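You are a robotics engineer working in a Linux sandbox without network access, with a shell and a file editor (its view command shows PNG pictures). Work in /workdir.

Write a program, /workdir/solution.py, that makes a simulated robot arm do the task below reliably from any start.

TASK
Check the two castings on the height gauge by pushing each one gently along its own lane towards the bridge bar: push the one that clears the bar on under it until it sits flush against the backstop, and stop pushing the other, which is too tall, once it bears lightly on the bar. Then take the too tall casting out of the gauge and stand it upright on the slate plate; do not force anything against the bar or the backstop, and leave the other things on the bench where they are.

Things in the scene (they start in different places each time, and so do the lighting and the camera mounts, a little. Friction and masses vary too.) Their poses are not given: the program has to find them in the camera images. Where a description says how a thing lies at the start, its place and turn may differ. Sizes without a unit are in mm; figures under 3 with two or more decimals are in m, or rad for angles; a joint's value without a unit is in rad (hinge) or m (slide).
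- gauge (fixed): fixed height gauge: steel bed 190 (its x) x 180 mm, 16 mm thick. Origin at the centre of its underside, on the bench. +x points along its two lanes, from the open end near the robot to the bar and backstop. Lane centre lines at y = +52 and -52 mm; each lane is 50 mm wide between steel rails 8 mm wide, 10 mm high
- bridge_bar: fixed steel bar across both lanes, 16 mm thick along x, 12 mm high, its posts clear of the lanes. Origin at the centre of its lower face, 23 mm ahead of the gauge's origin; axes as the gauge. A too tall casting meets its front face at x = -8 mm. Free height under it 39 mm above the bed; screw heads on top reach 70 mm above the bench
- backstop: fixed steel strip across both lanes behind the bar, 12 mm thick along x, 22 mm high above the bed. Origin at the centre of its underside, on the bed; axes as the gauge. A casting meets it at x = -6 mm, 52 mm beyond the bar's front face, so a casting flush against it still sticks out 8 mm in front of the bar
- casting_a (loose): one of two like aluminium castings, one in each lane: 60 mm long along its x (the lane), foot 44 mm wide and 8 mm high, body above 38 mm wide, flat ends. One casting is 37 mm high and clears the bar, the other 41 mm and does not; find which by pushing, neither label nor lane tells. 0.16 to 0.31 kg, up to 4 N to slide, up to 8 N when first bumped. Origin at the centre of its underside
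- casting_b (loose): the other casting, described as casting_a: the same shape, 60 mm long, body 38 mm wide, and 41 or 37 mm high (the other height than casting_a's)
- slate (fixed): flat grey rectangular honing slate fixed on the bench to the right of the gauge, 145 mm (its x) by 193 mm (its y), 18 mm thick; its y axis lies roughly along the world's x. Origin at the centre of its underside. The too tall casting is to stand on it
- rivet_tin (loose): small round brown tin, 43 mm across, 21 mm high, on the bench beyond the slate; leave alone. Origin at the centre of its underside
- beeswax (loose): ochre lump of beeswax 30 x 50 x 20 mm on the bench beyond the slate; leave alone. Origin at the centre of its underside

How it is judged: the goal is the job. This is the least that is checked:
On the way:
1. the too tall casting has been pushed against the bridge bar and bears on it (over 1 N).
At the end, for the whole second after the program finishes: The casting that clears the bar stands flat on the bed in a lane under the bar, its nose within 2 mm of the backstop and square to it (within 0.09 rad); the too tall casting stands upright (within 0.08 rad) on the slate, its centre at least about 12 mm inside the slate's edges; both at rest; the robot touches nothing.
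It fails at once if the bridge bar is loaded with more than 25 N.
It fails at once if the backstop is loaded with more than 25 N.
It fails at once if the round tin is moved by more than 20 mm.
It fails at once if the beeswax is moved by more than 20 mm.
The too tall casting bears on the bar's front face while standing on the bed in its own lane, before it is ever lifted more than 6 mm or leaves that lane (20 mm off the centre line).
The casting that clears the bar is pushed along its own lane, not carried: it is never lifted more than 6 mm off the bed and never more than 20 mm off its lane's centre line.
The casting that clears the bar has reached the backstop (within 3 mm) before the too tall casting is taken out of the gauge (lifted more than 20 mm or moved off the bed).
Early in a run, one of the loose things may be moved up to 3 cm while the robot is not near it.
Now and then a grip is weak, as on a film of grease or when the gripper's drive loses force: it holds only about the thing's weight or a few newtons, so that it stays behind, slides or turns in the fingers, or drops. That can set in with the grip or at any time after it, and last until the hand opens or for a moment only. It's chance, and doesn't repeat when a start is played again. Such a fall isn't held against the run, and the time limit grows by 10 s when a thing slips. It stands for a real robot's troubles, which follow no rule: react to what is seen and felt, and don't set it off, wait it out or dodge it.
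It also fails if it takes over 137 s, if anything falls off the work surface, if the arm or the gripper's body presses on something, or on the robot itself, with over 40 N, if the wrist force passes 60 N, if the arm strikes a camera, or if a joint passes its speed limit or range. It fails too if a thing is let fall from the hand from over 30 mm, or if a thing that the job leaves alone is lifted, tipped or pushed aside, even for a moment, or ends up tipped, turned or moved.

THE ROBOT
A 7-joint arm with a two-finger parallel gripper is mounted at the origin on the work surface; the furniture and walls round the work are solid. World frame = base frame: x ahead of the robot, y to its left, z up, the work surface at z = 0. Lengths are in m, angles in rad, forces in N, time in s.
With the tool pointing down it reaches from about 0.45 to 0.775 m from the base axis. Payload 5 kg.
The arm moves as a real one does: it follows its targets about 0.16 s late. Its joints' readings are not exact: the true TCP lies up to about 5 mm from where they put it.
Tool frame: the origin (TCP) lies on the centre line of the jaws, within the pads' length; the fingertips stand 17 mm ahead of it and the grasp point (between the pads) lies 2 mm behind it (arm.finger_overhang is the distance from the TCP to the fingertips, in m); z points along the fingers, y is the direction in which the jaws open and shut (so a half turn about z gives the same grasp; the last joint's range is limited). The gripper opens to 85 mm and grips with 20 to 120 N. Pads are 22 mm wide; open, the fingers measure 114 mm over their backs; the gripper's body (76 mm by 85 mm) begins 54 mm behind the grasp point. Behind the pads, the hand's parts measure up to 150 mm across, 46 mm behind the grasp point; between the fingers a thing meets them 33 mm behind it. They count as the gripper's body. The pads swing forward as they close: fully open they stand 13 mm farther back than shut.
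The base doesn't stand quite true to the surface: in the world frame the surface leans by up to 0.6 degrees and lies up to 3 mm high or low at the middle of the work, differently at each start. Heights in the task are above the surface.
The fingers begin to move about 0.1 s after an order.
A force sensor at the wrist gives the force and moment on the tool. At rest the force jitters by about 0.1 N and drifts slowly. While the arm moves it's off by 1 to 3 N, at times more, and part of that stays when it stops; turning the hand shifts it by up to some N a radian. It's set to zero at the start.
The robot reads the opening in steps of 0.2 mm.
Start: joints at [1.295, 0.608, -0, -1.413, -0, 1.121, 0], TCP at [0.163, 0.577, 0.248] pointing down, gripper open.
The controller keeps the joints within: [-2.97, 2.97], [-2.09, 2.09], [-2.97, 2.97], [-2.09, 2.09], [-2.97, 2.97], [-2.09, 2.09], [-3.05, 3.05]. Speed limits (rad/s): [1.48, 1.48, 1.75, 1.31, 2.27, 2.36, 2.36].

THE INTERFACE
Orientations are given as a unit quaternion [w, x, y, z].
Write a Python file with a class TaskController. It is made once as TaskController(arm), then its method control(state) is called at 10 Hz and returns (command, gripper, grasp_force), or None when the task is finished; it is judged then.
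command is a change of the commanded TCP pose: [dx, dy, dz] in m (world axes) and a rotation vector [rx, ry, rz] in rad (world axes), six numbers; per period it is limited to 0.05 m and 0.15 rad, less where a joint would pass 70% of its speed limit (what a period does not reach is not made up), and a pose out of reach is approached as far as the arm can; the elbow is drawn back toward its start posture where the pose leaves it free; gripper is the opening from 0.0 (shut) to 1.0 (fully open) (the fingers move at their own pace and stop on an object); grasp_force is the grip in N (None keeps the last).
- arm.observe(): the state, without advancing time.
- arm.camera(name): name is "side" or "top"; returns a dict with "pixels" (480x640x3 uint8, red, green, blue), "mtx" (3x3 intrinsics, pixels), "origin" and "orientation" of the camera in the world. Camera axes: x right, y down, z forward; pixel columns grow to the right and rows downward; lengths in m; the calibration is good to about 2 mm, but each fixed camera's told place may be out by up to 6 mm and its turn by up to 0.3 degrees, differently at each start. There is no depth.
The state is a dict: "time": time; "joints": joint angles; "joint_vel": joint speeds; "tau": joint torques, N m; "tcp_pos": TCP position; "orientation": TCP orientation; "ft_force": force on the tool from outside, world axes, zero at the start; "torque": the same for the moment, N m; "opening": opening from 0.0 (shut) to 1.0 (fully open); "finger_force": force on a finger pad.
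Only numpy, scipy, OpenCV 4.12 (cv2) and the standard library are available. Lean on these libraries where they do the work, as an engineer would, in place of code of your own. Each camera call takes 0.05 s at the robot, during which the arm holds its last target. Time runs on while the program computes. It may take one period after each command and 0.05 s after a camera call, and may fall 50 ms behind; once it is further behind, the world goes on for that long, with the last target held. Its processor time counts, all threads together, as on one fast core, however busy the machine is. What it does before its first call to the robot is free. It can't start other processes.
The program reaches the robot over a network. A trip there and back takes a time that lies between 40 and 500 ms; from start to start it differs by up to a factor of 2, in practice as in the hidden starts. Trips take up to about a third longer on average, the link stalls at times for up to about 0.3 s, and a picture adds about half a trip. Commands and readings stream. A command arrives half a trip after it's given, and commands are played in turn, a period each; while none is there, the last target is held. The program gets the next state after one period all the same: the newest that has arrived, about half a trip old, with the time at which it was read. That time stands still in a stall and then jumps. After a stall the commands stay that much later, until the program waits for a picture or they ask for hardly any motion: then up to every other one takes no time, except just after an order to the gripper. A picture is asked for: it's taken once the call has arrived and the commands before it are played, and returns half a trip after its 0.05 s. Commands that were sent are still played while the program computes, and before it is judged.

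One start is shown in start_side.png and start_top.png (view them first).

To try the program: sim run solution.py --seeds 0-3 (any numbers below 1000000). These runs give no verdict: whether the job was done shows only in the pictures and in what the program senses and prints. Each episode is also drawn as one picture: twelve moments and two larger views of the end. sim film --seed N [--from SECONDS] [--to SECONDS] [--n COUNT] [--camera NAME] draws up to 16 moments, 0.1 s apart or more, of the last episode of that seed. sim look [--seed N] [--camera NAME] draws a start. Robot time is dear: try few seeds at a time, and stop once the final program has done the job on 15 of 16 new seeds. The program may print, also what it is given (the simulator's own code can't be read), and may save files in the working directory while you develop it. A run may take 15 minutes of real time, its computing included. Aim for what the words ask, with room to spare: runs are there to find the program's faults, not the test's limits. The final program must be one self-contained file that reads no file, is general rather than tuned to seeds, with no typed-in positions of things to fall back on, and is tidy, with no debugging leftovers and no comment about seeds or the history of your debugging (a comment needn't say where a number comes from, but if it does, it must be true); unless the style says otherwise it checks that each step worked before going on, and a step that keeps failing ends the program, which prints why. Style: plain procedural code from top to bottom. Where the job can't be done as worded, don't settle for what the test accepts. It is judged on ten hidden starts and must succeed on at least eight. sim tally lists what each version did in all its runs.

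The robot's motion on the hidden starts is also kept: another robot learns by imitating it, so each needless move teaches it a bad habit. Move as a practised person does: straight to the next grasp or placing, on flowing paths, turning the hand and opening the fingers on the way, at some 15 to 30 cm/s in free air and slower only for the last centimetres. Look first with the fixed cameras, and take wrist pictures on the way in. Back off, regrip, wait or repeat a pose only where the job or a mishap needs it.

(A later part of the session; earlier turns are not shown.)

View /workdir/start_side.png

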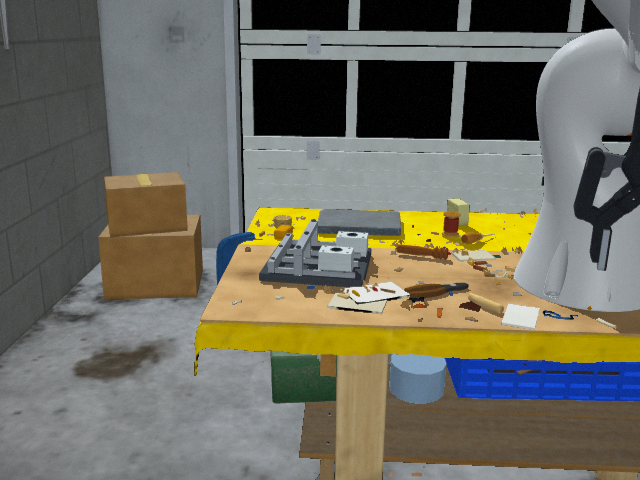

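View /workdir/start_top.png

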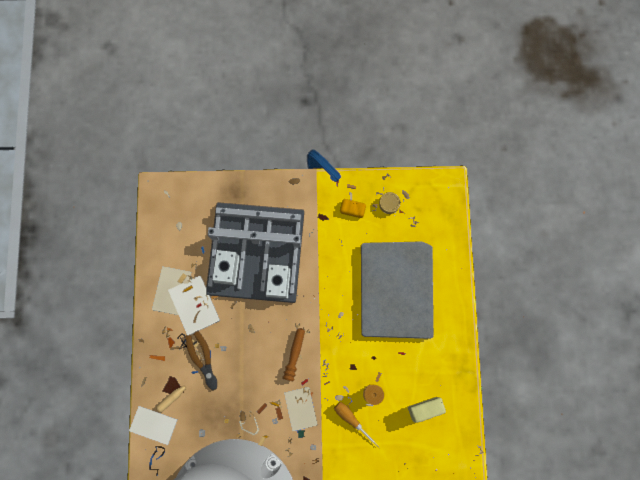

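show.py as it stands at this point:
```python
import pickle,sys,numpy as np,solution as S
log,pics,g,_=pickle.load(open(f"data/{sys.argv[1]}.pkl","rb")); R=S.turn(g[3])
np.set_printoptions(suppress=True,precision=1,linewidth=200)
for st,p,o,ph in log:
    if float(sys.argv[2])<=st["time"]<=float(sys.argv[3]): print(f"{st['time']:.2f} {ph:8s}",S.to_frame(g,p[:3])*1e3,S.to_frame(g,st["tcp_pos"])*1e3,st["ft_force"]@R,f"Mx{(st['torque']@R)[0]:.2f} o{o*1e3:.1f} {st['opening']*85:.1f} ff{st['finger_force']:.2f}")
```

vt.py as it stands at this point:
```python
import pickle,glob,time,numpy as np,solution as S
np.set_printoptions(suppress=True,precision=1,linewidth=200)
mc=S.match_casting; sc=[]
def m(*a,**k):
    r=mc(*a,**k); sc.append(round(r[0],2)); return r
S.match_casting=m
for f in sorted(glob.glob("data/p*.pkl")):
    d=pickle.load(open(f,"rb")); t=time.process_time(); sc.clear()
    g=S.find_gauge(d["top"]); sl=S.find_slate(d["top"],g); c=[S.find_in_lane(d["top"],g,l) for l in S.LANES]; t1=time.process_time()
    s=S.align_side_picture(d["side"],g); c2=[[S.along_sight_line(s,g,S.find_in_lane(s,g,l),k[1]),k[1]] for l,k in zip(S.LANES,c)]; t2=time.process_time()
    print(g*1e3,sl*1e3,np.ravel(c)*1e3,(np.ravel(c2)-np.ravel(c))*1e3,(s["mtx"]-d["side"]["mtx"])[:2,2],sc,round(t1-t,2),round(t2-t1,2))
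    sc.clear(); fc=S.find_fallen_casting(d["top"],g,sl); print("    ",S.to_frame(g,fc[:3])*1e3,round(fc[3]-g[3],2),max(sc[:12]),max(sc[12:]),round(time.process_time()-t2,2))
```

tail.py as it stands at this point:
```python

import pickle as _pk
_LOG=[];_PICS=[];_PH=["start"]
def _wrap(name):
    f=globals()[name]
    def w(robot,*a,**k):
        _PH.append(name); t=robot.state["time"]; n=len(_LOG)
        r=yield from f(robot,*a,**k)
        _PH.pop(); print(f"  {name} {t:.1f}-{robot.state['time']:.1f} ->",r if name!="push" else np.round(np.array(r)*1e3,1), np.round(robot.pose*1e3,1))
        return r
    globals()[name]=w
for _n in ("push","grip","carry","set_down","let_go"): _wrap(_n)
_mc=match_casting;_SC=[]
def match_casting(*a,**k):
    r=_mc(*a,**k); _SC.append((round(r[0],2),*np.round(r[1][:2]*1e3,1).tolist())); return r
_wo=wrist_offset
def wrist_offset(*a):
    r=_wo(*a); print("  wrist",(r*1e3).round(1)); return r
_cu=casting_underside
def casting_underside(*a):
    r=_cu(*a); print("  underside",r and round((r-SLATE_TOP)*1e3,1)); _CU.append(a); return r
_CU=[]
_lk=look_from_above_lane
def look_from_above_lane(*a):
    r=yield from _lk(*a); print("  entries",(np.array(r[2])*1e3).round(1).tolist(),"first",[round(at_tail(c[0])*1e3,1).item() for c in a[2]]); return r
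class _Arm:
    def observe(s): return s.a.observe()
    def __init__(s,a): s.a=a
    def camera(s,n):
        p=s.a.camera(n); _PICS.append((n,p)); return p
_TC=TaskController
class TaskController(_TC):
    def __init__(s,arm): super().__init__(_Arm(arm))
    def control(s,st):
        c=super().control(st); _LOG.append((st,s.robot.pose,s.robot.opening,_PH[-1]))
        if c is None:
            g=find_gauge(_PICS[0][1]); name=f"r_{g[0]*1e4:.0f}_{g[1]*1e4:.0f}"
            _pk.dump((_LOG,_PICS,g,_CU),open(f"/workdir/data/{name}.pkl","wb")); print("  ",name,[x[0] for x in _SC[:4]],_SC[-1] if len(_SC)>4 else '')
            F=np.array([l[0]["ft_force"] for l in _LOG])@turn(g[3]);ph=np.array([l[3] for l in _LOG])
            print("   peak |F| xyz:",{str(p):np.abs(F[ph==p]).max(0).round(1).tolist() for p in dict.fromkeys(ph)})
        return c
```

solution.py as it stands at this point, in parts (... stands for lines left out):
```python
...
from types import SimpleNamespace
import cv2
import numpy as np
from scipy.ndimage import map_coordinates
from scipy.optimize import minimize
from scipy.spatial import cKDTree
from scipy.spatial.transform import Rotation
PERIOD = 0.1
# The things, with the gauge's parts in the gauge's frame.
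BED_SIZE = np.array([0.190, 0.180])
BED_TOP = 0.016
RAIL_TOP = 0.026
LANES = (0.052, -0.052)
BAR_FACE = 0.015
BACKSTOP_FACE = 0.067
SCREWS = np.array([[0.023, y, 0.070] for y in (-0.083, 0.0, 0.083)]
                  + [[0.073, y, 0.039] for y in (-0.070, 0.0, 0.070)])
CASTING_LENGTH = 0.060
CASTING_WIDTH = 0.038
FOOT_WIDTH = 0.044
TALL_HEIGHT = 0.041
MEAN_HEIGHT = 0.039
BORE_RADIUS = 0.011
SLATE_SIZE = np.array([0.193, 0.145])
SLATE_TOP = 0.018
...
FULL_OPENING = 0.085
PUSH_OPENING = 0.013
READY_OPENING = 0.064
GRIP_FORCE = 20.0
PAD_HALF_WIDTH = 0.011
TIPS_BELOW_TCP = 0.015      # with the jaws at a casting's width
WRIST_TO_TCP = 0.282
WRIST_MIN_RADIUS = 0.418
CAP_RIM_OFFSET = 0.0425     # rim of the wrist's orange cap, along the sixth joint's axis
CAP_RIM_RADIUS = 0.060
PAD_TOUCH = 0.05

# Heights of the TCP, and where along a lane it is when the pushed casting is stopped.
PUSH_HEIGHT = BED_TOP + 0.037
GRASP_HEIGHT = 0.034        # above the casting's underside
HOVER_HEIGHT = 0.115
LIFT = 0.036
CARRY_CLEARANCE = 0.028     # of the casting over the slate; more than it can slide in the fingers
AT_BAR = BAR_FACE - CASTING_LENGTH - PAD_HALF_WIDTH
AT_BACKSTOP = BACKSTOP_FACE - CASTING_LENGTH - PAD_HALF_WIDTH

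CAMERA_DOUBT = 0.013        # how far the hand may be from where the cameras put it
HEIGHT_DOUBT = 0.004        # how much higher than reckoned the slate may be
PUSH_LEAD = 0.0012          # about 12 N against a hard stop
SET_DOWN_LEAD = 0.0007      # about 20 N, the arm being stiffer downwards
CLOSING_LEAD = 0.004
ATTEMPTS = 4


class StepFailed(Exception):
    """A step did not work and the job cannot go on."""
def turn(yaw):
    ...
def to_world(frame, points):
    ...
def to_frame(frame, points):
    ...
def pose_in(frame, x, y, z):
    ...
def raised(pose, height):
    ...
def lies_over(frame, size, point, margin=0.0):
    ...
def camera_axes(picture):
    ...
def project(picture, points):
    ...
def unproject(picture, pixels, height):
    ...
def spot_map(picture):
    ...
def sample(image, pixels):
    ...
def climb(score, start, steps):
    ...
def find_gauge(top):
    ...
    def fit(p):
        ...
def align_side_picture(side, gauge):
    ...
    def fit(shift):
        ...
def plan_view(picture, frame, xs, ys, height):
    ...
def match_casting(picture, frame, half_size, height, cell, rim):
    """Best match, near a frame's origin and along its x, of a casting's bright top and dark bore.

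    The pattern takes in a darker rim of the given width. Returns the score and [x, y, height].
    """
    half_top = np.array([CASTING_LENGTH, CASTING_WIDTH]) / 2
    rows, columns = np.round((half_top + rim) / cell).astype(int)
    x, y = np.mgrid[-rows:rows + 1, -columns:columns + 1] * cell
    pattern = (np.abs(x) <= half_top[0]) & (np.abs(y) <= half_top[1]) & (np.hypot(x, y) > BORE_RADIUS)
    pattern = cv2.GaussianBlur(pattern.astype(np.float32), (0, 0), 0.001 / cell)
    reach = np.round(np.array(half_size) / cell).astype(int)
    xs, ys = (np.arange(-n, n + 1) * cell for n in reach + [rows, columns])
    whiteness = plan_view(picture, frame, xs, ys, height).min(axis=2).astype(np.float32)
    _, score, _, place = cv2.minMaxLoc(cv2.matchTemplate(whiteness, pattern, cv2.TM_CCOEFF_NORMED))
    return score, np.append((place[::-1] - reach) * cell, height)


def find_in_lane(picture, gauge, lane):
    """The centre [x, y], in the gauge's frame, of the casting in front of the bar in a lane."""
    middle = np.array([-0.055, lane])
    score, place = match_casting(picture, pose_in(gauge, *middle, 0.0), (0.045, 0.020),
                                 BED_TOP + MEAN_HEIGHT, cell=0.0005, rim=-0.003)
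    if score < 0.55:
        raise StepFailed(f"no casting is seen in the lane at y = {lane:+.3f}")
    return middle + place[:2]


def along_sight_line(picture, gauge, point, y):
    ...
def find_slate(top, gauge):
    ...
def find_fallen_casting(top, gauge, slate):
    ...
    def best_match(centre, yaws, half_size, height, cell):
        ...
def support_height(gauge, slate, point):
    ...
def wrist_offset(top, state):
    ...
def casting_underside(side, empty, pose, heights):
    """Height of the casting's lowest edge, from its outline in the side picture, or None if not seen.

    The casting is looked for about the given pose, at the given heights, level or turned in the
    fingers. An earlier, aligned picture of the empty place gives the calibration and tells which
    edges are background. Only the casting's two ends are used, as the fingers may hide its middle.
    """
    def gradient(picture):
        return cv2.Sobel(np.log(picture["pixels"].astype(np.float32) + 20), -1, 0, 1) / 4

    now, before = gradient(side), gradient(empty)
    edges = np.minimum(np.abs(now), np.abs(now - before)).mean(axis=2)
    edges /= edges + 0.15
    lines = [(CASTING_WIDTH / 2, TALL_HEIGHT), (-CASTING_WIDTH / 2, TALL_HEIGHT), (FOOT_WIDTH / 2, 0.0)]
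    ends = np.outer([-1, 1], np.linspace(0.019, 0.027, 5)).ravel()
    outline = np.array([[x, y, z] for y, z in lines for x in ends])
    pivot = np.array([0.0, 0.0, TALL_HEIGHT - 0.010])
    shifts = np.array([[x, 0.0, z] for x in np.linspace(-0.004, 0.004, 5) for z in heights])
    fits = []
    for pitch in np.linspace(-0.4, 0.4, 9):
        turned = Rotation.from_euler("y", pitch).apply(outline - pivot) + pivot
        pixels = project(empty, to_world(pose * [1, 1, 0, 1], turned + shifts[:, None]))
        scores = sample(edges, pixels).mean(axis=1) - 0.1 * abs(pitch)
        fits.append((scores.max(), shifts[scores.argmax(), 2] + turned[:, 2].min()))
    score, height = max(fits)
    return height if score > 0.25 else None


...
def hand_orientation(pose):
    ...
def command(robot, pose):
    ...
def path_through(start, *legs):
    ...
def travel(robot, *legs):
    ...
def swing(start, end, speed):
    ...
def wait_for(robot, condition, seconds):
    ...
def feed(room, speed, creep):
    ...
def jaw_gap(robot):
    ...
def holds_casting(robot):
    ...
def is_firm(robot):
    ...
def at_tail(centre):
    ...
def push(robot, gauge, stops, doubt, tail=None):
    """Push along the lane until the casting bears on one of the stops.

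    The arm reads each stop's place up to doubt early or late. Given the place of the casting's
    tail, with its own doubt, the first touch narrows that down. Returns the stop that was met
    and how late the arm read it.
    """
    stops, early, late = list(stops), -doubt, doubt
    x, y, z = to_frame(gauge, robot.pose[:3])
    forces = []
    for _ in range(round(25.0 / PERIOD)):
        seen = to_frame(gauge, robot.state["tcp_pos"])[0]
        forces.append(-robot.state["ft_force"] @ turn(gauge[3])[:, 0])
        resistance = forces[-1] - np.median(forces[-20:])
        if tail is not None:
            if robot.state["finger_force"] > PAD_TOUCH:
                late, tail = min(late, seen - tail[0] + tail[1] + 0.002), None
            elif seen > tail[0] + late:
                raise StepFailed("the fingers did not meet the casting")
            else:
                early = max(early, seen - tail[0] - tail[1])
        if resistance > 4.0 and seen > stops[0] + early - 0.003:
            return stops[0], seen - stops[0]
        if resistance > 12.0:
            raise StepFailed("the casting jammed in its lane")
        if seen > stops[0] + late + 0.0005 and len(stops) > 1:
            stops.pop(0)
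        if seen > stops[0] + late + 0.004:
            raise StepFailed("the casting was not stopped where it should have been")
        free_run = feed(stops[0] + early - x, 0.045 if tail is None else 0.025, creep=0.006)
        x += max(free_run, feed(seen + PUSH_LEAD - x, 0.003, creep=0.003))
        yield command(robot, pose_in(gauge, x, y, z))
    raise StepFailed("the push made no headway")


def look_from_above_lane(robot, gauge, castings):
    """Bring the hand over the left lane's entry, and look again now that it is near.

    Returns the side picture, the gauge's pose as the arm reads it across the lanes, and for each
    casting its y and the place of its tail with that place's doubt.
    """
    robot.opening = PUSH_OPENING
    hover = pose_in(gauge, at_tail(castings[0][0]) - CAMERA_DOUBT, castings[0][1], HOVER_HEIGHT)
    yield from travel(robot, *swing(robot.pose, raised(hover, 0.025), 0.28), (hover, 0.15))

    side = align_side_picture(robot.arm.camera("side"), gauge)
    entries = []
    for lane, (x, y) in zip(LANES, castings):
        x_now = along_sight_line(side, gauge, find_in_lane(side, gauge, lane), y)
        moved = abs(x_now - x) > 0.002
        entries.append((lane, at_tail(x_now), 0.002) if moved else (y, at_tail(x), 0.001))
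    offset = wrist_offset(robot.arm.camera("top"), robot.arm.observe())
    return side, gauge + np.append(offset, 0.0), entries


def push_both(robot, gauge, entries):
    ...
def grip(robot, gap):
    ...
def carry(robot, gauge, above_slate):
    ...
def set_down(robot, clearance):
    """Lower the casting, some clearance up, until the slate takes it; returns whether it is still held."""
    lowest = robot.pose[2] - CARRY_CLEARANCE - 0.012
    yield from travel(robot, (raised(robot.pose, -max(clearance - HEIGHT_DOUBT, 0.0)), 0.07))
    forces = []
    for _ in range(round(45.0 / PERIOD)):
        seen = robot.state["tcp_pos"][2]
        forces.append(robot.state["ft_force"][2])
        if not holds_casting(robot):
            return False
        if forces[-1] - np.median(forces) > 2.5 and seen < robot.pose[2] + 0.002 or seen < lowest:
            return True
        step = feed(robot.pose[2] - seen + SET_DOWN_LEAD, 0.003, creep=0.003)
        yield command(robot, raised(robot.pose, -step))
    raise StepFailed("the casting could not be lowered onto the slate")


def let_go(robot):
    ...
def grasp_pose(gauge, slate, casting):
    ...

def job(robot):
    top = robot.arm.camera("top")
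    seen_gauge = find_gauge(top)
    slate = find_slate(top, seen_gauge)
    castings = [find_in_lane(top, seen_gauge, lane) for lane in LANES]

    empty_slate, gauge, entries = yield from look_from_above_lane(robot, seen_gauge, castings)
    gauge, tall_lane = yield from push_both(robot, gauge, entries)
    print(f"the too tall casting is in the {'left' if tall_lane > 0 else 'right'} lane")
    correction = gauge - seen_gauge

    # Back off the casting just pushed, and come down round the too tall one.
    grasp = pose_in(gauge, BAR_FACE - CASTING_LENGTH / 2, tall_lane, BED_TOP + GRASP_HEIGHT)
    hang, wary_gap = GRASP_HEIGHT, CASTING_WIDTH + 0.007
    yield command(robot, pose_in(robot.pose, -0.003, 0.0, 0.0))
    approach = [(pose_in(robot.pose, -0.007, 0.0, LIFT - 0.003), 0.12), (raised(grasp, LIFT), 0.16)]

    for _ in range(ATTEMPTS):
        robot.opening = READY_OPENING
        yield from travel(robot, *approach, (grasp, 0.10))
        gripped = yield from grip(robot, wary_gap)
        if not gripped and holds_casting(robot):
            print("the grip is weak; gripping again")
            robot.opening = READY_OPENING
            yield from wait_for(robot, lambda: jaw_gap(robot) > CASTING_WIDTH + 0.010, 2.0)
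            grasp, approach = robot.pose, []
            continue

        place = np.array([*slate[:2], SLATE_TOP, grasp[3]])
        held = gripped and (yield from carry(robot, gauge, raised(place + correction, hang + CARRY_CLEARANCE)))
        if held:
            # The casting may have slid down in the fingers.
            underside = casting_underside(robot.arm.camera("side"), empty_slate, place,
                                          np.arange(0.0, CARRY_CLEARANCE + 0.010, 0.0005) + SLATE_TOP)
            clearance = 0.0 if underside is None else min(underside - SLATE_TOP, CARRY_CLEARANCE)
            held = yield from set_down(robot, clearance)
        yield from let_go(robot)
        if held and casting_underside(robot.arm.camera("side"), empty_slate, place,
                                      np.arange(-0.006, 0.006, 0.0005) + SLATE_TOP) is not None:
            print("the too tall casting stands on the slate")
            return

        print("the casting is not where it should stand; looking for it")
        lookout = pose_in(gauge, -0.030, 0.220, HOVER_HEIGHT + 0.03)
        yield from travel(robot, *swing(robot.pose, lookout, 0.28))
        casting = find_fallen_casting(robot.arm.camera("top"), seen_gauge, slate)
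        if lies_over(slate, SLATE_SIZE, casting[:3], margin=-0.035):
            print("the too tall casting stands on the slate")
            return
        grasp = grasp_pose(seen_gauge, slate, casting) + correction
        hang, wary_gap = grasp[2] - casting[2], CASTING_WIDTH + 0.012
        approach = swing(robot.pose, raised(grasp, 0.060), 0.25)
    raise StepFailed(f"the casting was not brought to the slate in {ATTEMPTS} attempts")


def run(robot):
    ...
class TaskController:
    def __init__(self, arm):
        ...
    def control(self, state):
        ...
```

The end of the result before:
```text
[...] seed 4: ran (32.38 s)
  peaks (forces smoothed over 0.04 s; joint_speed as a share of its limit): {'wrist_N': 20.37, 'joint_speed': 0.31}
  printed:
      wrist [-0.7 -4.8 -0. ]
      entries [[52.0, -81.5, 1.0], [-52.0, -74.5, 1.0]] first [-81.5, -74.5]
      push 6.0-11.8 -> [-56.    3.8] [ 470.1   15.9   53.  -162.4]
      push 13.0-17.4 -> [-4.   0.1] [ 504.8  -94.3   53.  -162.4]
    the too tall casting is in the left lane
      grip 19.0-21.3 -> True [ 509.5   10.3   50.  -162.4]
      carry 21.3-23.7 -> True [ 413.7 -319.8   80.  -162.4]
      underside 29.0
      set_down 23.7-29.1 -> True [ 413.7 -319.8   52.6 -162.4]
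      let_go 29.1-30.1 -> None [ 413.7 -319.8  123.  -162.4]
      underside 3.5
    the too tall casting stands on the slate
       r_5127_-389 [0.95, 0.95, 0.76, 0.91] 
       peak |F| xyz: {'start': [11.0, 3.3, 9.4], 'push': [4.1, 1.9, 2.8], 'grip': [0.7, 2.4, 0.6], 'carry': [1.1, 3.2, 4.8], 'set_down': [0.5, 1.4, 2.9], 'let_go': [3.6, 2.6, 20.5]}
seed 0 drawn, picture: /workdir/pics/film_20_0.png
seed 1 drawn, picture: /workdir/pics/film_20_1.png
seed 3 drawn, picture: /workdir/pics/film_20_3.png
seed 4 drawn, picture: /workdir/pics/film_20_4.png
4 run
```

```bash
cd /workdir; cat > sv.py <<'E'
import pickle,sys,numpy as np,cv2,solution as S
T=[]
for n in sys.argv[1:]:
    log,pics,g,cu=pickle.load(open(f"data/{n}.pkl","rb")); row=[]
    sides=[p for k,p in pics if k=="side"]
    for p,P in zip(sides[:3],[S.to_world(g,[-.03,0,.06])]+[cu[0][2][:3]+[0,0,.03]]*2):
        row.append(cv2.resize(cv2.getRectSubPix(p["pixels"],(130,90),tuple(S.project(p,P).round()+.5))[...,::-1],None,fx=4.5,fy=4.5,interpolation=cv2.INTER_CUBIC))
    T.append(np.hstack(row))
cv2.imwrite("S.png",np.vstack(T))
E
python3 sv.py r_5205_-453 r_5131_277 r_5335_-293 r_5127_-389; python3 show.py r_5127_-389 3.5 13.2
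```

View /workdir/S.png

```text
5.29 start    [-95.3  50.  105.6] [-94.5  52.  115. ] [0.3 1.  0.4] Mx0.04 o13.0 13.0 ff0.00
5.38 start    [-95.9  48.4  94.4] [-94.5  52.  115. ] [0.2 1.  0.2] Mx0.03 o13.0 13.0 ff0.00
5.45 start    [-96.3  47.4  81.7] [-94.5  52.  115. ] [ 0.2  1.  -0. ] Mx0.03 o13.0 13.0 ff0.00
5.59 start    [-96.4  47.2  69.8] [-94.5  52.  115. ] [0.4 1.  0.3] Mx0.03 o13.0 13.0 ff0.00
5.63 start    [-96.4  47.2  60.3] [-94.5  52.  115. ] [0.3 1.  0.4] Mx0.03 o13.0 13.0 ff0.00
5.73 start    [-96.4  47.2  54.8] [-94.5  52.  114.7] [0.5 0.9 0.6] Mx0.04 o13.0 13.0 ff0.00
5.88 start    [-96.4  47.2  53. ] [-94.7  51.2 111.2] [0.2 0.7 0.1] Mx0.03 o13.0 13.0 ff0.00
5.97 push     [-93.9  47.2  53. ] [-95.1  50.3 106.2] [0.8 0.8 0.8] Mx0.04 o13.0 13.0 ff0.00
6.08 push     [-91.4  47.2  53. ] [-95.5  49.   97. ] [0.1 1.  0.8] Mx0.04 o13.0 13.0 ff0.00
6.19 push     [-88.9  47.2  53. ] [-95.9  47.9  85. ] [-0.2  1.2  0.2] Mx0.02 o13.0 13.0 ff0.00
6.29 push     [-86.4  47.2  53. ] [-96.2  47.4  74.5] [-0.3  0.8  0.3] Mx0.02 o13.0 13.0 ff0.00
6.39 push     [-83.9  47.2  53. ] [-96.3  47.2  65.4] [ 0.4  0.6 -0.3] Mx0.02 o13.0 13.0 ff0.00
6.50 push     [-81.4  47.2  53. ] [-96.4  47.2  58.4] [-0.   1.4 -0.8] Mx0.03 o13.0 13.0 ff0.00
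6.60 push     [-78.9  47.2  53. ] [-96.   47.1  55. ] [-0.2  1.2 -0.1] Mx0.03 o13.0 13.0 ff0.00
6.69 push     [-76.4  47.2  53. ] [-94.6  47.1  53.8] [ 0.2  0.9 -0.1] Mx0.03 o13.0 13.0 ff0.00
6.78 push     [-73.9  47.2  53. ] [-92.9  47.1  53.3] [ 0.1  1.1 -0.3] Mx0.03 o13.0 13.0 ff0.00
6.90 push     [-71.4  47.2  53. ] [-90.2  47.1  53.1] [0.6 1.2 0. ] Mx0.03 o13.0 13.0 ff0.00
6.97 push     [-68.9  47.2  53. ] [-88.4  47.2  53. ] [ 0.6  0.8 -0. ] Mx0.03 o13.0 13.0 ff0.00
7.08 push     [-66.4  47.2  53. ] [-85.9  47.2  53. ] [-0.   0.8  0.2] Mx0.03 o13.0 13.0 ff0.00
7.18 push     [-63.9  47.2  53. ] [-83.2  47.2  53. ] [0.5 1.  0. ] Mx0.04 o13.0 13.0 ff0.00
7.29 push     [-61.4  47.2  53. ] [-80.5  47.2  53. ] [0.6 1.1 0.2] Mx0.03 o13.0 13.0 ff0.00
7.37 push     [-58.7  47.2  53. ] [-78.7  47.2  53. ] [-0.2  1.3 -0.4] Mx0.05 o13.0 13.0 ff0.05
7.48 push     [-57.4  47.2  53. ] [-75.8  47.2  53. ] [-0.5  0.8 -0.3] Mx0.03 o13.0 13.0 ff0.18
7.58 push     [-56.7  47.2  53. ] [-73.5  47.2  53. ] [-0.5  1.1 -0.4] Mx0.03 o13.0 13.0 ff0.18
7.60 push     [-56.1  47.2  53. ] [-72.9  47.2  53. ] [-0.3  1.3 -0.4] Mx0.03 o13.0 13.0 ff0.18
7.78 push     [-56.   47.2  53. ] [-68.5  47.2  53. ] [-0.1  0.8 -0.6] Mx0.04 o13.0 13.0 ff0.18
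7.88 push     [-56.   47.2  53. ] [-65.8  47.1  53. ] [ 0.8  1.3 -0.4] Mx0.04 o13.0 13.0 ff0.18
7.95 push     [-56.   47.2  53. ] [-64.1  47.2  53. ] [-0.4  1.9 -0.4] Mx0.05 o13.0 13.0 ff0.19
8.05 push     [-56.   47.2  53. ] [-61.6  47.2  53. ] [ 0.1  1.2 -0.3] Mx0.04 o13.0 13.0 ff0.18
8.18 push     [-56.   47.2  53. ] [-58.8  47.1  53. ] [ 0.1  1.  -0.6] Mx0.04 o13.0 13.0 ff0.17
8.29 push     [-56.   47.2  53. ] [-57.5  47.1  53. ] [-0.2  1.4 -0.4] Mx0.04 o13.0 13.0 ff0.18
8.34 push     [-55.8  47.2  53. ] [-57.   47.1  53. ] [-0.4  1.3 -0.5] Mx0.03 o13.0 13.0 ff0.18
8.46 push     [-55.5  47.2  53. ] [-56.4  47.2  53. ] [-0.4  1.3 -0.4] Mx0.05 o13.0 13.0 ff0.18
8.56 push     [-55.2  47.2  53. ] [-56.2  47.2  53. ] [-0.2  1.4 -0.5] Mx0.06 o13.0 13.0 ff0.18
8.64 push     [-54.9  47.2  53. ] [-56.1  47.2  53. ] [-0.   1.2 -0.5] Mx0.05 o13.0 13.0 ff0.18
8.79 push     [-54.9  47.2  53. ] [-56.1  47.2  53. ] [-0.1  1.2 -0.4] Mx0.06 o13.0 13.0 ff0.16
8.86 push     [-54.9  47.2  53. ] [-56.1  47.2  53. ] [-0.1  1.2 -0.5] Mx0.06 o13.0 13.0 ff0.16
8.99 push     [-54.9  47.2  53. ] [-56.1  47.2  53. ] [-0.3  1.4 -0.5] Mx0.06 o13.0 13.0 ff0.19
9.09 push     [-54.8  47.2  53. ] [-56.   47.2  53. ] [-0.1  1.2 -0.4] Mx0.04 o13.0 13.0 ff0.18
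9.18 push     [-54.6  47.2  53. ] [-55.8  47.2  53. ] [-0.4  1.3 -0.4] Mx0.04 o13.0 13.0 ff0.19
9.28 push     [-54.3  47.2  53. ] [-55.5  47.1  53. ] [-0.1  1.2 -0.7] Mx0.04 o13.0 13.0 ff0.18
9.39 push     [-54.   47.2  53. ] [-55.2  47.1  53. ] [-0.2  1.1 -0.2] Mx0.04 o13.0 13.0 ff0.18
9.48 push     [-53.8  47.2  53. ] [-55.   47.1  53. ] [-0.2  1.1 -0.2] Mx0.04 o13.0 13.0 ff0.18
9.57 push     [-53.8  47.2  53. ] [-55.   47.2  53. ] [-0.3  1.  -0.3] Mx0.03 o13.0 13.0 ff0.18
9.68 push     [-53.7  47.2  53. ] [-54.9  47.2  53. ] [-0.2  1.2 -0.3] Mx0.05 o13.0 13.0 ff0.17
9.78 push     [-53.7  47.2  53. ] [-54.9  47.1  53. ] [-0.2  1.  -0.3] Mx0.04 o13.0 13.0 ff0.18
9.89 push     [-53.5  47.2  53. ] [-54.7  47.1  53. ] [-0.4  0.9 -0.2] Mx0.03 o13.0 13.0 ff0.18
9.98 push     [-53.3  47.2  53. ] [-54.5  47.2  53. ] [-0.1  0.8 -0.3] Mx0.03 o13.0 13.0 ff0.18
10.07 push     [-53.1  47.2  53. ] [-54.3  47.1  53. ] [-0.3  1.1 -0.3] Mx0.04 o13.0 13.0 ff0.18
10.18 push     [-52.8  47.2  53. ] [-54.   47.1  53. ] [-0.3  1.1 -0.3] Mx0.03 o13.0 13.0 ff0.18
10.27 push     [-52.7  47.2  53. ] [-53.9  47.1  53. ] [-0.4  1.2 -0.4] Mx0.03 o13.0 13.0 ff0.18
10.37 push     [-52.6  47.2  53. ] [-53.8  47.1  53. ] [-0.3  1.1 -0.4] Mx0.04 o13.0 13.0 ff0.18
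10.49 push     [-52.5  47.2  53. ] [-53.7  47.1  53. ] [-0.3  0.9 -0.2] Mx0.04 o13.0 13.0 ff0.18
10.58 push     [-52.4  47.2  53. ] [-53.6  47.2  53. ] [-0.3  1.1 -0.3] Mx0.03 o13.0 13.0 ff0.18
10.68 push     [-52.3  47.2  53. ] [-53.5  47.2  53. ] [-0.2  1.  -0.2] Mx0.04 o13.0 13.0 ff0.18
10.79 push     [-52.1  47.2  53. ] [-53.3  47.1  53. ] [-0.4  1.  -0.6] Mx0.03 o13.0 13.0 ff0.18
10.89 push     [-51.8  47.2  53. ] [-53.   47.1  53. ] [-0.5  1.  -0. ] Mx0.03 o13.0 13.0 ff0.18
10.99 push     [-51.7  47.2  53. ] [-52.9  47.2  53. ] [-0.5  1.4 -0.2] Mx0.05 o13.0 13.0 ff0.18
11.09 push     [-51.5  47.2  53. ] [-52.7  47.2  53. ] [-0.3  1.1 -0.2] Mx0.04 o13.0 13.0 ff0.19
11.17 push     [-51.5  47.2  53. ] [-52.7  47.1  53. ] [-0.5  1.1 -0.1] Mx0.04 o13.0 13.0 ff0.18
11.25 push     [-51.4  47.2  53. ] [-52.6  47.2  53. ] [-0.4  1.3 -0.4] Mx0.04 o13.0 13.0 ff0.18
11.30 push     [-51.3  47.2  53. ] [-52.5  47.1  53. ] [-0.6  1.2 -0.3] Mx0.04 o13.0 13.0 ff0.18
11.43 push     [-51.2  47.2  53. ] [-52.4  47.1  53. ] [-0.5  1.2 -0.2] Mx0.04 o13.0 13.0 ff0.18
11.59 push     [-51.   47.2  53. ] [-52.2  47.1  53. ] [-2.9  1.   1.4] Mx-0.01 o13.0 13.0 ff1.32
11.68 push     [-50.9  47.2  53. ] [-52.1  47.1  52.9] [-4.1  0.9  2.6] Mx-0.03 o13.0 13.0 ff2.02
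11.75 start    [-51.8  47.2  53. ] [-52.1  47.1  52.9] [-5.   0.8  3.5] Mx-0.04 o13.0 13.0 ff2.47
11.85 start    [-54.7  45.4  53.4] [-52.1  47.1  52.9] [-6.   0.8  4.6] Mx-0.04 o13.0 13.0 ff2.99
11.98 start    [-60.5  39.7  54.7] [-52.   47.1  52.9] [-7.1  0.8  5.9] Mx-0.05 o13.0 13.0 ff3.57
12.07 start    [-68.2  29.6  56.8] [-52.   47.1  52.9] [-7.7  1.   6.4] Mx-0.04 o13.0 13.0 ff3.88
12.18 start    [-74.9  16.4  58.8] [-52.   47.1  52.9] [-9.1  0.9  7.9] Mx-0.04 o13.0 13.0 ff4.55
12.27 start    [-78.7   1.8  59.2] [-51.9  47.1  52.9] [-10.5   0.9   9.4] Mx-0.04 o13.0 13.0 ff5.30
12.39 start    [-79.5 -13.6  58.1] [-51.9  47.1  52.9] [-10.1   0.9   9.4] Mx-0.02 o13.0 13.0 ff5.13
12.49 start    [-78.8 -29.5  56.2] [-52.1  47.   53. ] [-2.   1.6  0.1] Mx0.09 o13.0 13.0 ff1.11
12.59 start    [-78.2 -43.2  54.5] [-53.7  45.8  53.3] [ 0.6  2.2 -0.1] Mx0.08 o13.0 13.0 ff0.00
12.70 start    [-77.8 -52.   53.5] [-58.3  41.3  54.3] [ 0.6  2.2 -0. ] Mx0.07 o13.0 13.0 ff0.00
12.77 start    [-77.6 -55.5  53.1] [-62.3  36.4  55.3] [0.5 2.2 0. ] Mx0.08 o13.0 13.0 ff0.00
12.87 start    [-77.6 -56.   53. ] [-68.7  26.2  57.1] [-0.1  2.2  0. ] Mx0.07 o13.0 13.0 ff0.00
12.96 push     [-73.1 -56.   53. ] [-73.7  14.7  58.2] [-0.6  1.4  0.5] Mx0.05 o13.0 13.0 ff0.00
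13.05 push     [-68.6 -56.   53. ] [-76.7   1.8  58.4] [-0.6  1.6  0.9] Mx0.05 o13.0 13.0 ff0.00
13.16 push     [-64.1 -56.   53. ] [-78.1 -14.5  57.5] [ 0.5  0.7 -0.7] Mx0.03 o13.0 13.0 ff0.00
13.20 push     [-59.6 -56.   53. ] [-78.1 -20.7  56.9] [ 0.5  1.7 -0.1] Mx0.04 o13.0 13.0 ff0.00
```

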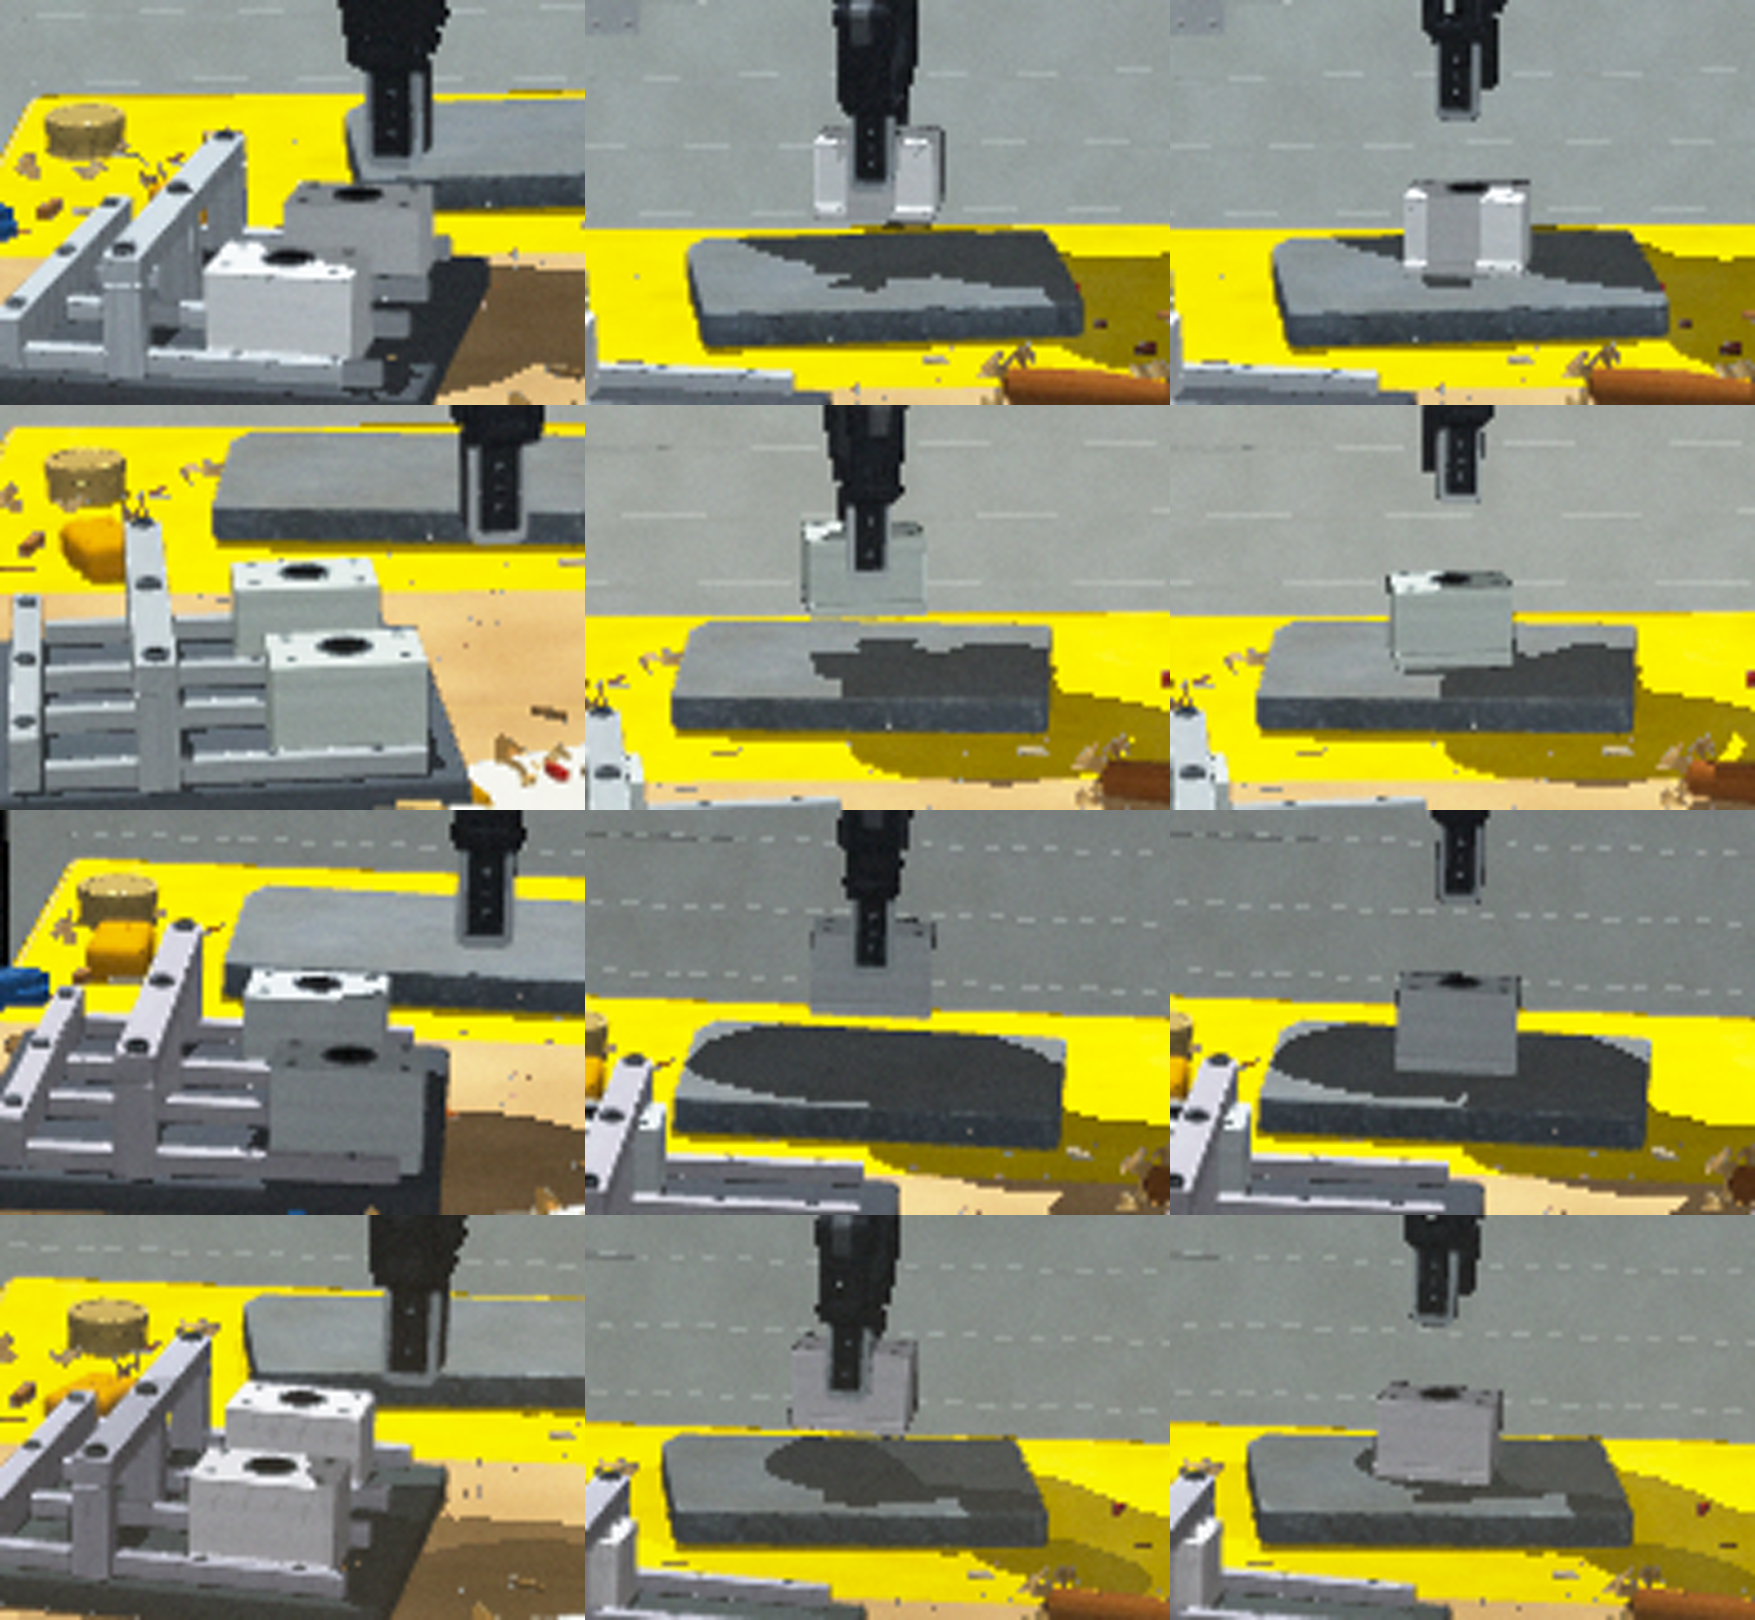

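```bash
cd /workdir; python3 - <<'E'
s=open("solution.py").read()
def rep(a,b):
    global s
    assert s.count(a)==1,a
    s=s.replace(a,b)
rep("[0.023, y, 0.070]","[0.023, y, 0.0685]"); rep("[0.073, y, 0.039]","[0.073, y, 0.0385]")
rep("PAD_TOUCH = 0.05","PAD_TOUCH = 0.02")
rep("whiteness = plan_view(picture, frame, xs, ys, height).min(axis=2).astype(np.float32)",
    "whiteness = np.log(plan_view(picture, frame, xs, ys, height).min(axis=2).astype(np.float32) + 10)")
rep("HEIGHT_DOUBT = 0.004 ","HEIGHT_DOUBT = 0.0025")
rep("PUSH_LEAD = 0.0012 ","PUSH_LEAD = 0.0013 ")
rep("about 20 N, the arm","20 to 30 N, the arm")
rep("def look_from_above_lane(robot, gauge, castings):","def look_from_above_lane(robot, gauge, castings, first_side):")
rep("""    Returns the side picture, the gauge's pose as the arm reads it across the lanes, and for each
    casting its y and the place of its tail with that place's doubt.""","""    Returns the gauge's pose, corrected across the arm, and for each casting its y, the place of its
    tail and that place's doubt. A casting may have been moved since the first pictures.""")
rep("""side = align_side_picture(robot.arm.camera("side"), gauge)""","""side = dict(first_side, pixels=robot.arm.camera("side")["pixels"])""")
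rep("return side, gauge + np","return gauge + np")
rep("""    top = robot.arm.camera("top")
    seen_gauge = find_gauge(top)
""","""    top = robot.arm.camera("top")
    seen_gauge = find_gauge(top)
    side = align_side_picture(robot.arm.camera("side"), seen_gauge)
""")
rep("empty_slate, gauge, entries = yield from look_from_above_lane(robot, seen_gauge, castings)","gauge, entries = yield from look_from_above_lane(robot, seen_gauge, castings, side)")
s=s.replace("empty_slate","side")
rep("""            clearance = 0.0 if underside is None else min(underside - SLATE_TOP, CARRY_CLEARANCE)
            held = yield from set_down(robot, clearance)""","""            seen = 0.0 if underside is None else underside - SLATE_TOP
            held = yield from set_down(robot, min(seen, (seen + CARRY_CLEARANCE) / 2))""")
rep("CARRY_CLEARANCE + 0.010, 0.0005","CARRY_CLEARANCE + 0.005, 0.0005")
rep("        if forces[-1] - np.median(forces) > 2.5 and seen < robot.pose[2] + 0.002 or seen < lowest:\n","        creeping = seen < robot.pose[2] + 0.002\n        if (creeping and forces[-1] - np.median(forces) > 2.5) or seen < lowest:\n")
open("solution.py","w").write(s)
E
sed -i 's/np.array(r\[2\])/np.array(r[1])/' tail.py
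python3 vt.py
cat > ut.py <<'E'
import pickle,glob,numpy as np,time,cv2
src=open("solution.py").read().replace("    return height if score > 0.25 else None","    return round((height-.018)*1e3,1).item(),round(float(score),2)")
import types; S=types.ModuleType("S"); exec(src,S.__dict__)
P=[pickle.load(open(f,"rb")) for f in sorted(glob.glob("data/p*.pkl"))]
for n,true in (("r_5205_-453",29.5),("r_5131_277",27.1),("r_5335_-293",29.3),("r_5127_-389",26.7)):
    log,pics,g,cu=pickle.load(open(f"data/{n}.pkl","rb")); g=S.find_gauge(pics[0][1])
    d=min(P,key=lambda d:np.linalg.norm(d["top"]["origin"]-pics[0][1]["origin"]))
    e=S.align_side_picture(d["side"],g); hs=np.arange(-.006,.033,.0005)+.018; t=time.process_time()
    hov=dict(e,pixels=pics[1][1]["pixels"])
    print(n,true,"hang",S.casting_underside(cu[0][0],e,cu[0][2],hs),round(time.process_time()-t,3),"stand",S.casting_underside(cu[1][0],e,cu[0][2],hs),"elsewhere",S.casting_underside(cu[1][0],e,cu[0][2]+[.065,0,0,0],hs),S.casting_underside(cu[1][0],e,cu[0][2]-[.065,0,0,0],hs),"hanging,stand range",S.casting_underside(cu[0][0],e,cu[0][2],hs[:24]))
    for l in S.LANES:
        c=S.find_in_lane(pics[0][1],g,l); print("    ",round((S.along_sight_line(hov,g,S.find_in_lane(hov,g,l),c[1])-c[0])*1e3,1),round(S.match_casting(hov,S.pose_in(g,-.055,l,0),(.045,.02),.055,.0005,-.003)[0],2))
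E
python3 ut.py
```

```text
[ 520.7  -45.2    0.  -181. ] [ 380.8 -308.3    0.    34.5] [-35.5  53.  -44.  -51.5] [-1.   0.   0.8  0. ] [2.6 2.6] [0.94, 0.94, 0.91, 0.89] 0.03 0.02
     [-44.4 -51.9  16. ] 0.01 0.79 0.9 0.06
[533.7 -29.2   0.   -2.7] [ 453.8 -290.2    0.  3109.3] [-57.   52.  -39.  -52.5] [-0.6  0.   0.   0. ] [ 0.1 -1.3] [0.96, 0.95, 0.93, 0.9] 0.03 0.02
     [-39.5 -53.4  16. ] 0.0 0.73 0.9 0.07
[ 541.2  -46.1    0.  -155.1] [ 457.7 -319.6    0.    55.5] [-42.   53.  -52.5 -52. ] [-0.6  0.   0.8  0. ] [-0.3  3.7] [0.95, 0.94, 0.92, 0.89] 0.03 0.02
     [-53.2 -53.   16. ] -0.01 0.81 0.91 0.06
[513.3  27.8   0.  103.2] [ 428.3 -303.2    0.     0. ] [-50.   52.  -43.5 -53. ] [0.9 0.  0.6 0. ] [-1.4 -1. ] [0.93, 0.92, 0.92, 0.89] 0.03 0.02
     [-43.7 -53.9  16. ] 0.02 0.69 0.84 0.08
[522.5 -45.8   0.  -98.1] [ 437.5 -348.8    0.     0. ] [-58.5  51.5 -58.  -51. ] [-0.5  0.  -0.9  0. ] [-0.9  0.3] [0.94, 0.94, 0.88, 0.88] 0.03 0.02
     [-58.2 -52.2  16. ] -0.01 0.7 0.86 0.06
[469.8 -41.9   0.  -64.7] [ 397.5 -310.8    0.  3067.7] [-31.   52.  -39.5 -52.5] [ 0.4  0.  -0.9  0. ] [ 1.5 -0.7] [0.95, 0.95, 0.91, 0.91] 0.03 0.02
     [-39.8 -53.5  16. ] 0.0 0.66 0.87 0.07
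[ 512.9  -38.8    0.  -162.6] [ 410.4 -315.3    0.    62.4] [-41.   52.  -33.5 -52. ] [-0.6  0.  -0.2  0. ] [-4.3  1.1] [0.94, 0.94, 0.94, 0.91] 0.03 0.02
     [-33.8 -52.5  16. ] -0.01 0.7 0.85 0.05
[ 503.2  -35.3    0.  -112.8] [ 392.6 -357.5    0.    66.6] [-51.5  52.5 -37.  -53. ] [-0.4  0.   0.9  0. ] [ 0.3 -1.5] [0.95, 0.95, 0.92, 0.89] 0.03 0.02
     [-51.9  51.8  16. ] -0.03 0.72 0.86 0.06
r_5205_-453 29.5 hang (30.0, 0.55) 0.024 stand (3.0, 0.5) elsewhere (24.0, 0.17) (-3.5, 0.28) hanging,stand range (-12.6, 0.39)
     -2.1 0.84
     0.7 0.91
r_5131_277 27.1 hang (26.5, 0.48) 0.021 stand (1.0, 0.59) elsewhere (-2.0, 0.1) (11.0, 0.24) hanging,stand range (-4.1, 0.26)
     0.9 0.92
     0.6 0.88
r_5335_-293 29.3 hang (29.0, 0.6) 0.019 stand (0.5, 0.58) elsewhere (-14.1, 0.3) (12.8, 0.27) hanging,stand range (-14.1, 0.31)
     -0.6 0.93
     0.5 0.87
r_5127_-389 26.7 hang (28.0, 0.51) 0.021 stand (2.5, 0.57) elsewhere (22.0, 0.16) (-5.5, 0.24) hanging,stand range (-10.2, 0.4)
     -0.6 0.82
     -0.2 0.91
```

```bash
cd /workdir; python3 - <<'E'
s=open("solution.py").read()
def rep(a,b):
    global s
    assert s.count(a)==1,a
    s=s.replace(a,b)
rep("score > 0.25","score > 0.35")
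rep("""        moved = abs(x_now - x) > 0.002
        entries.append((lane, at_tail(x_now), 0.002) if moved else (y, at_tail(x), 0.001))
""","""        if abs(x_now - x) > 0.003:
            entries.append((lane, at_tail(x_now), 0.0025))
        else:
            entries.append((y, at_tail((x + x_now) / 2), 0.0007 + abs(x_now - x) / 2))
""")
rep("np.array([-0.055, lane])","np.array([-0.045, lane])"); rep("(0.045, 0.020)","(0.055, 0.020)")
rep("25.0 / PERIOD","35.0 / PERIOD")
open("solution.py","w").write(s)
E
cat solution.py tail.py > dbg.py; sim run dbg.py --seeds 5-10
```

```text
seed 5: ran (35.01 s)
  peaks (forces smoothed over 0.04 s; joint_speed as a share of its limit): {'wrist_N': 16.36, 'joint_speed': 0.34}
  printed:
      wrist [-0.7 -3.3  0. ]
      entries [[51.5, -99.8, 1.0], [-51.0, -99.4, 1.1]] first [-99.5, -99.0]
      push 5.5-14.4 -> [-4.  -0.4] [523.7   2.5  53.  -98.1]
      push 16.0-19.0 -> [-56.   -0.1] [461.8 -94.5  53.  -98.1]
    the too tall casting is in the right lane
      grip 20.4-22.0 -> True [501.4 -99.4  50.  -98.1]
      carry 22.0-24.0 -> True [ 436.5 -352.1   80.   -98.1]
      underside 24.0
      set_down 24.0-32.1 -> True [ 436.5 -352.1   49.2  -98.1]
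      let_go 32.1-33.1 -> None [ 436.5 -352.1  119.6  -98.1]
      underside -0.5
    the too tall casting stands on the slate
       r_5225_-458 [0.94, 0.94, 0.89, 0.89] 
       peak |F| xyz: {'start': [11.3, 1.7, 10.9], 'push': [2.5, 1.5, 1.8], 'grip': [1.5, 1.2, 0.5], 'carry': [2.0, 1.5, 5.2], 'set_down': [1.2, 1.1, 3.3], 'let_go': [2.1, 0.9, 16.8]}
seed 6: ran (35.0 s)
  peaks (forces smoothed over 0.04 s; joint_speed as a share of its limit): {'wrist_N': 20.92, 'joint_speed': 0.35}
  printed:
      wrist [-0.7 -3.8  0. ]
      entries [[52.0, -71.6, 1.1], [-52.5, -80.9, 1.1]] first [-72.0, -80.5]
      push 6.1-16.4 -> [-4.  -2.7] [467.    6.5  53.  -64.7]
      push 17.8-20.4 -> [-56.   -0.8] [407.6 -94.6  53.  -64.7]
    the too tall casting is in the right lane
      grip 21.9-24.1 -> True [448.1 -96.7  50.  -64.7]
      carry 24.1-25.9 -> True [ 394.1 -314.7   80.   -64.7]
      underside 27.0
      set_down 25.9-31.7 -> True [ 394.1 -314.7   51.4  -64.7]
      let_go 31.7-32.7 -> None [ 394.1 -314.7  121.8  -64.7]
      underside 1.0
    the too tall casting stands on the slate
       r_4698_-419 [0.95, 0.95, 0.91, 0.91] 
       peak |F| xyz: {'start': [11.4, 2.6, 10.9], 'push': [3.8, 2.0, 2.7], 'grip': [0.9, 1.0, 1.4], 'carry': [1.3, 6.4, 8.4], 'set_down': [1.0, 1.1, 3.0], 'let_go': [2.9, 0.8, 20.7]}
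seed 7: ran (35.19 s)
  peaks (forces smoothed over 0.04 s; joint_speed as a share of its limit): {'wrist_N': 19.42, 'joint_speed': 0.32}
  printed:
      wrist [-0.7 -4.3  0. ]
      entries [[52.5, -92.5, 0.7], [-53.0, -77.5, 1.2]] first [-92.5, -78.0]
      push 6.2-11.4 -> [-56.  -4.] [ 450.1   19.2   53.  -112.8]
      push 12.6-16.6 -> [-4.  -0.5] [ 489.3  -92.2   53.  -112.8]
    the too tall casting is in the left lane
      grip 18.3-20.7 -> True [ 489.6   15.    50.  -112.8]
      carry 20.7-23.3 -> True [ 387.9 -362.1   80.  -112.8]
      underside 27.5
      set_down 23.3-32.0 -> True [ 387.9 -362.1   47.9 -112.8]
      let_go 32.0-33.0 -> None [ 387.9 -362.1  118.3 -112.8]
      underside -3.0
    the too tall casting stands on the slate
       r_5032_-353 [0.95, 0.95, 0.88, 0.89] 
       peak |F| xyz: {'start': [14.3, 1.7, 13.6], 'push': [4.3, 1.4, 3.7], 'grip': [0.6, 1.2, 1.0], 'carry': [1.3, 2.6, 5.9], 'set_down': [0.5, 0.9, 3.6], 'let_go': [3.7, 1.4, 19.4]}
seed 8: ran (32.17 s)
  peaks (forces smoothed over 0.04 s; joint_speed as a share of its limit): {'wrist_N': 23.73, 'joint_speed': 0.34}
  printed:
      wrist [-0.1 -2.1  0. ]
      entries [[51.5, -75.6, 0.8], [-52.0, -97.4, 0.8]] first [-75.5, -97.5]
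      push 5.8-14.6 -> [-4.  -1.4] [524.1  69.4  53.   53.8]
      push 16.2-19.4 -> [-56.   -0.3] [477.5 -36.9  53.   53.8]
    the too tall casting is in the right lane
      grip 20.8-22.6 -> True [517.5 -34.7  50.   53.8]
      carry 22.6-24.8 -> True [ 413.6 -304.7   80.    53.8]
      underside 27.5
      set_down 24.8-29.0 -> True [ 413.6 -304.7   52.1   53.8]
      let_go 29.0-30.1 -> None [ 413.6 -304.7  122.5   53.8]
      underside 1.5
    the too tall casting stands on the slate
       r_5312_203 [0.94, 0.95, 0.83, 0.9] 
       peak |F| xyz: {'start': [13.1, 2.2, 11.8], 'push': [3.7, 2.2, 2.0], 'grip': [0.7, 1.6, 0.6], 'carry': [1.3, 2.8, 3.6], 'set_down': [1.2, 1.7, 2.3], 'let_go': [4.0, 3.7, 23.1]}
seed 9: ran (29.1 s)
  peaks (forces smoothed over 0.04 s; joint_speed as a share of its limit): {'wrist_N': 20.89, 'joint_speed': 0.32}
  printed:
      wrist [-1.5 -7.2  0. ]
      entries [[52.5, -79.4, 0.8], [-52.0, -99.5, 0.7]] first [-79.5, -99.5]
      push 5.6-14.1 -> [-4.  -7.5] [454.7 -14.8  53.   52. ]
      push 15.6-18.7 -> [-56.   -0.3] [ 407.9 -121.2   53.    52. ]
    the too tall casting is in the right lane
      grip 20.1-21.7 -> True [ 447.7 -115.7   50.    52. ]
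      carry 21.7-23.6 -> True [ 364.1 -325.    80.    52. ]
      underside 29.0
      set_down 23.6-26.1 -> True [ 364.1 -325.    52.8   52. ]
      let_go 26.1-27.1 -> None [ 364.1 -325.   123.2   52. ]
      underside 4.0
    the too tall casting stands on the slate
       r_4693_-595 [0.95, 0.95, 0.92, 0.91] 
       peak |F| xyz: {'start': [13.2, 2.1, 10.9], 'push': [4.9, 1.3, 2.1], 'grip': [1.0, 1.0, 0.8], 'carry': [2.0, 2.6, 5.3], 'set_down': [1.2, 0.7, 3.3], 'let_go': [4.5, 2.6, 21.0]}
seed 10: ran (27.58 s)
  peaks (forces smoothed over 0.04 s; joint_speed as a share of its limit): {'wrist_N': 26.31, 'joint_speed': 0.33}
  printed:
      wrist [-0.7 -4.5  0. ]
      entries [[51.5, -85.7, 1.4], [-51.5, -88.8, 1.0]] first [-85.0, -88.5]
      push 5.4-9.7 -> [-56.   -1.9] [ 441.4   28.9   53.  -137.3]
      push 10.9-14.8 -> [-4.  -0.4] [ 478.4  -80.6   53.  -137.3]
    the too tall casting is in the left lane
      grip 16.5-18.1 -> True [ 480.8   23.6   50.  -137.3]
      carry 18.1-20.4 -> True [ 383.9 -285.7   80.  -137.3]
      underside 28.5
      set_down 20.4-24.6 -> True [ 383.9 -285.7   51.  -137.3]
      let_go 24.6-25.6 -> None [ 383.9 -285.7  121.4 -137.3]
      underside 1.0
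    the too tall casting stands on the slate
       r_4911_-253 [0.94, 0.94, 0.94, 0.9] 
       peak |F| xyz: {'start': [12.5, 1.8, 11.5], 'push': [3.7, 1.2, 2.0], 'grip': [0.5, 1.3, 0.6], 'carry': [1.0, 2.3, 6.8], 'set_down': [0.5, 0.5, 2.8], 'let_go': [3.7, 2.0, 26.7]}
seed 5 drawn, picture: /workdir/pics/film_26_5.png
seed 6 drawn, picture: /workdir/pics/film_26_6.png
seed 7 drawn, picture: /workdir/pics/film_26_7.png
seed 8 drawn, picture: /workdir/pics/film_26_8.png
seed 9 drawn, picture: /workdir/pics/film_26_9.png
seed 10 drawn, picture: /workdir/pics/film_26_10.png
6 run
```

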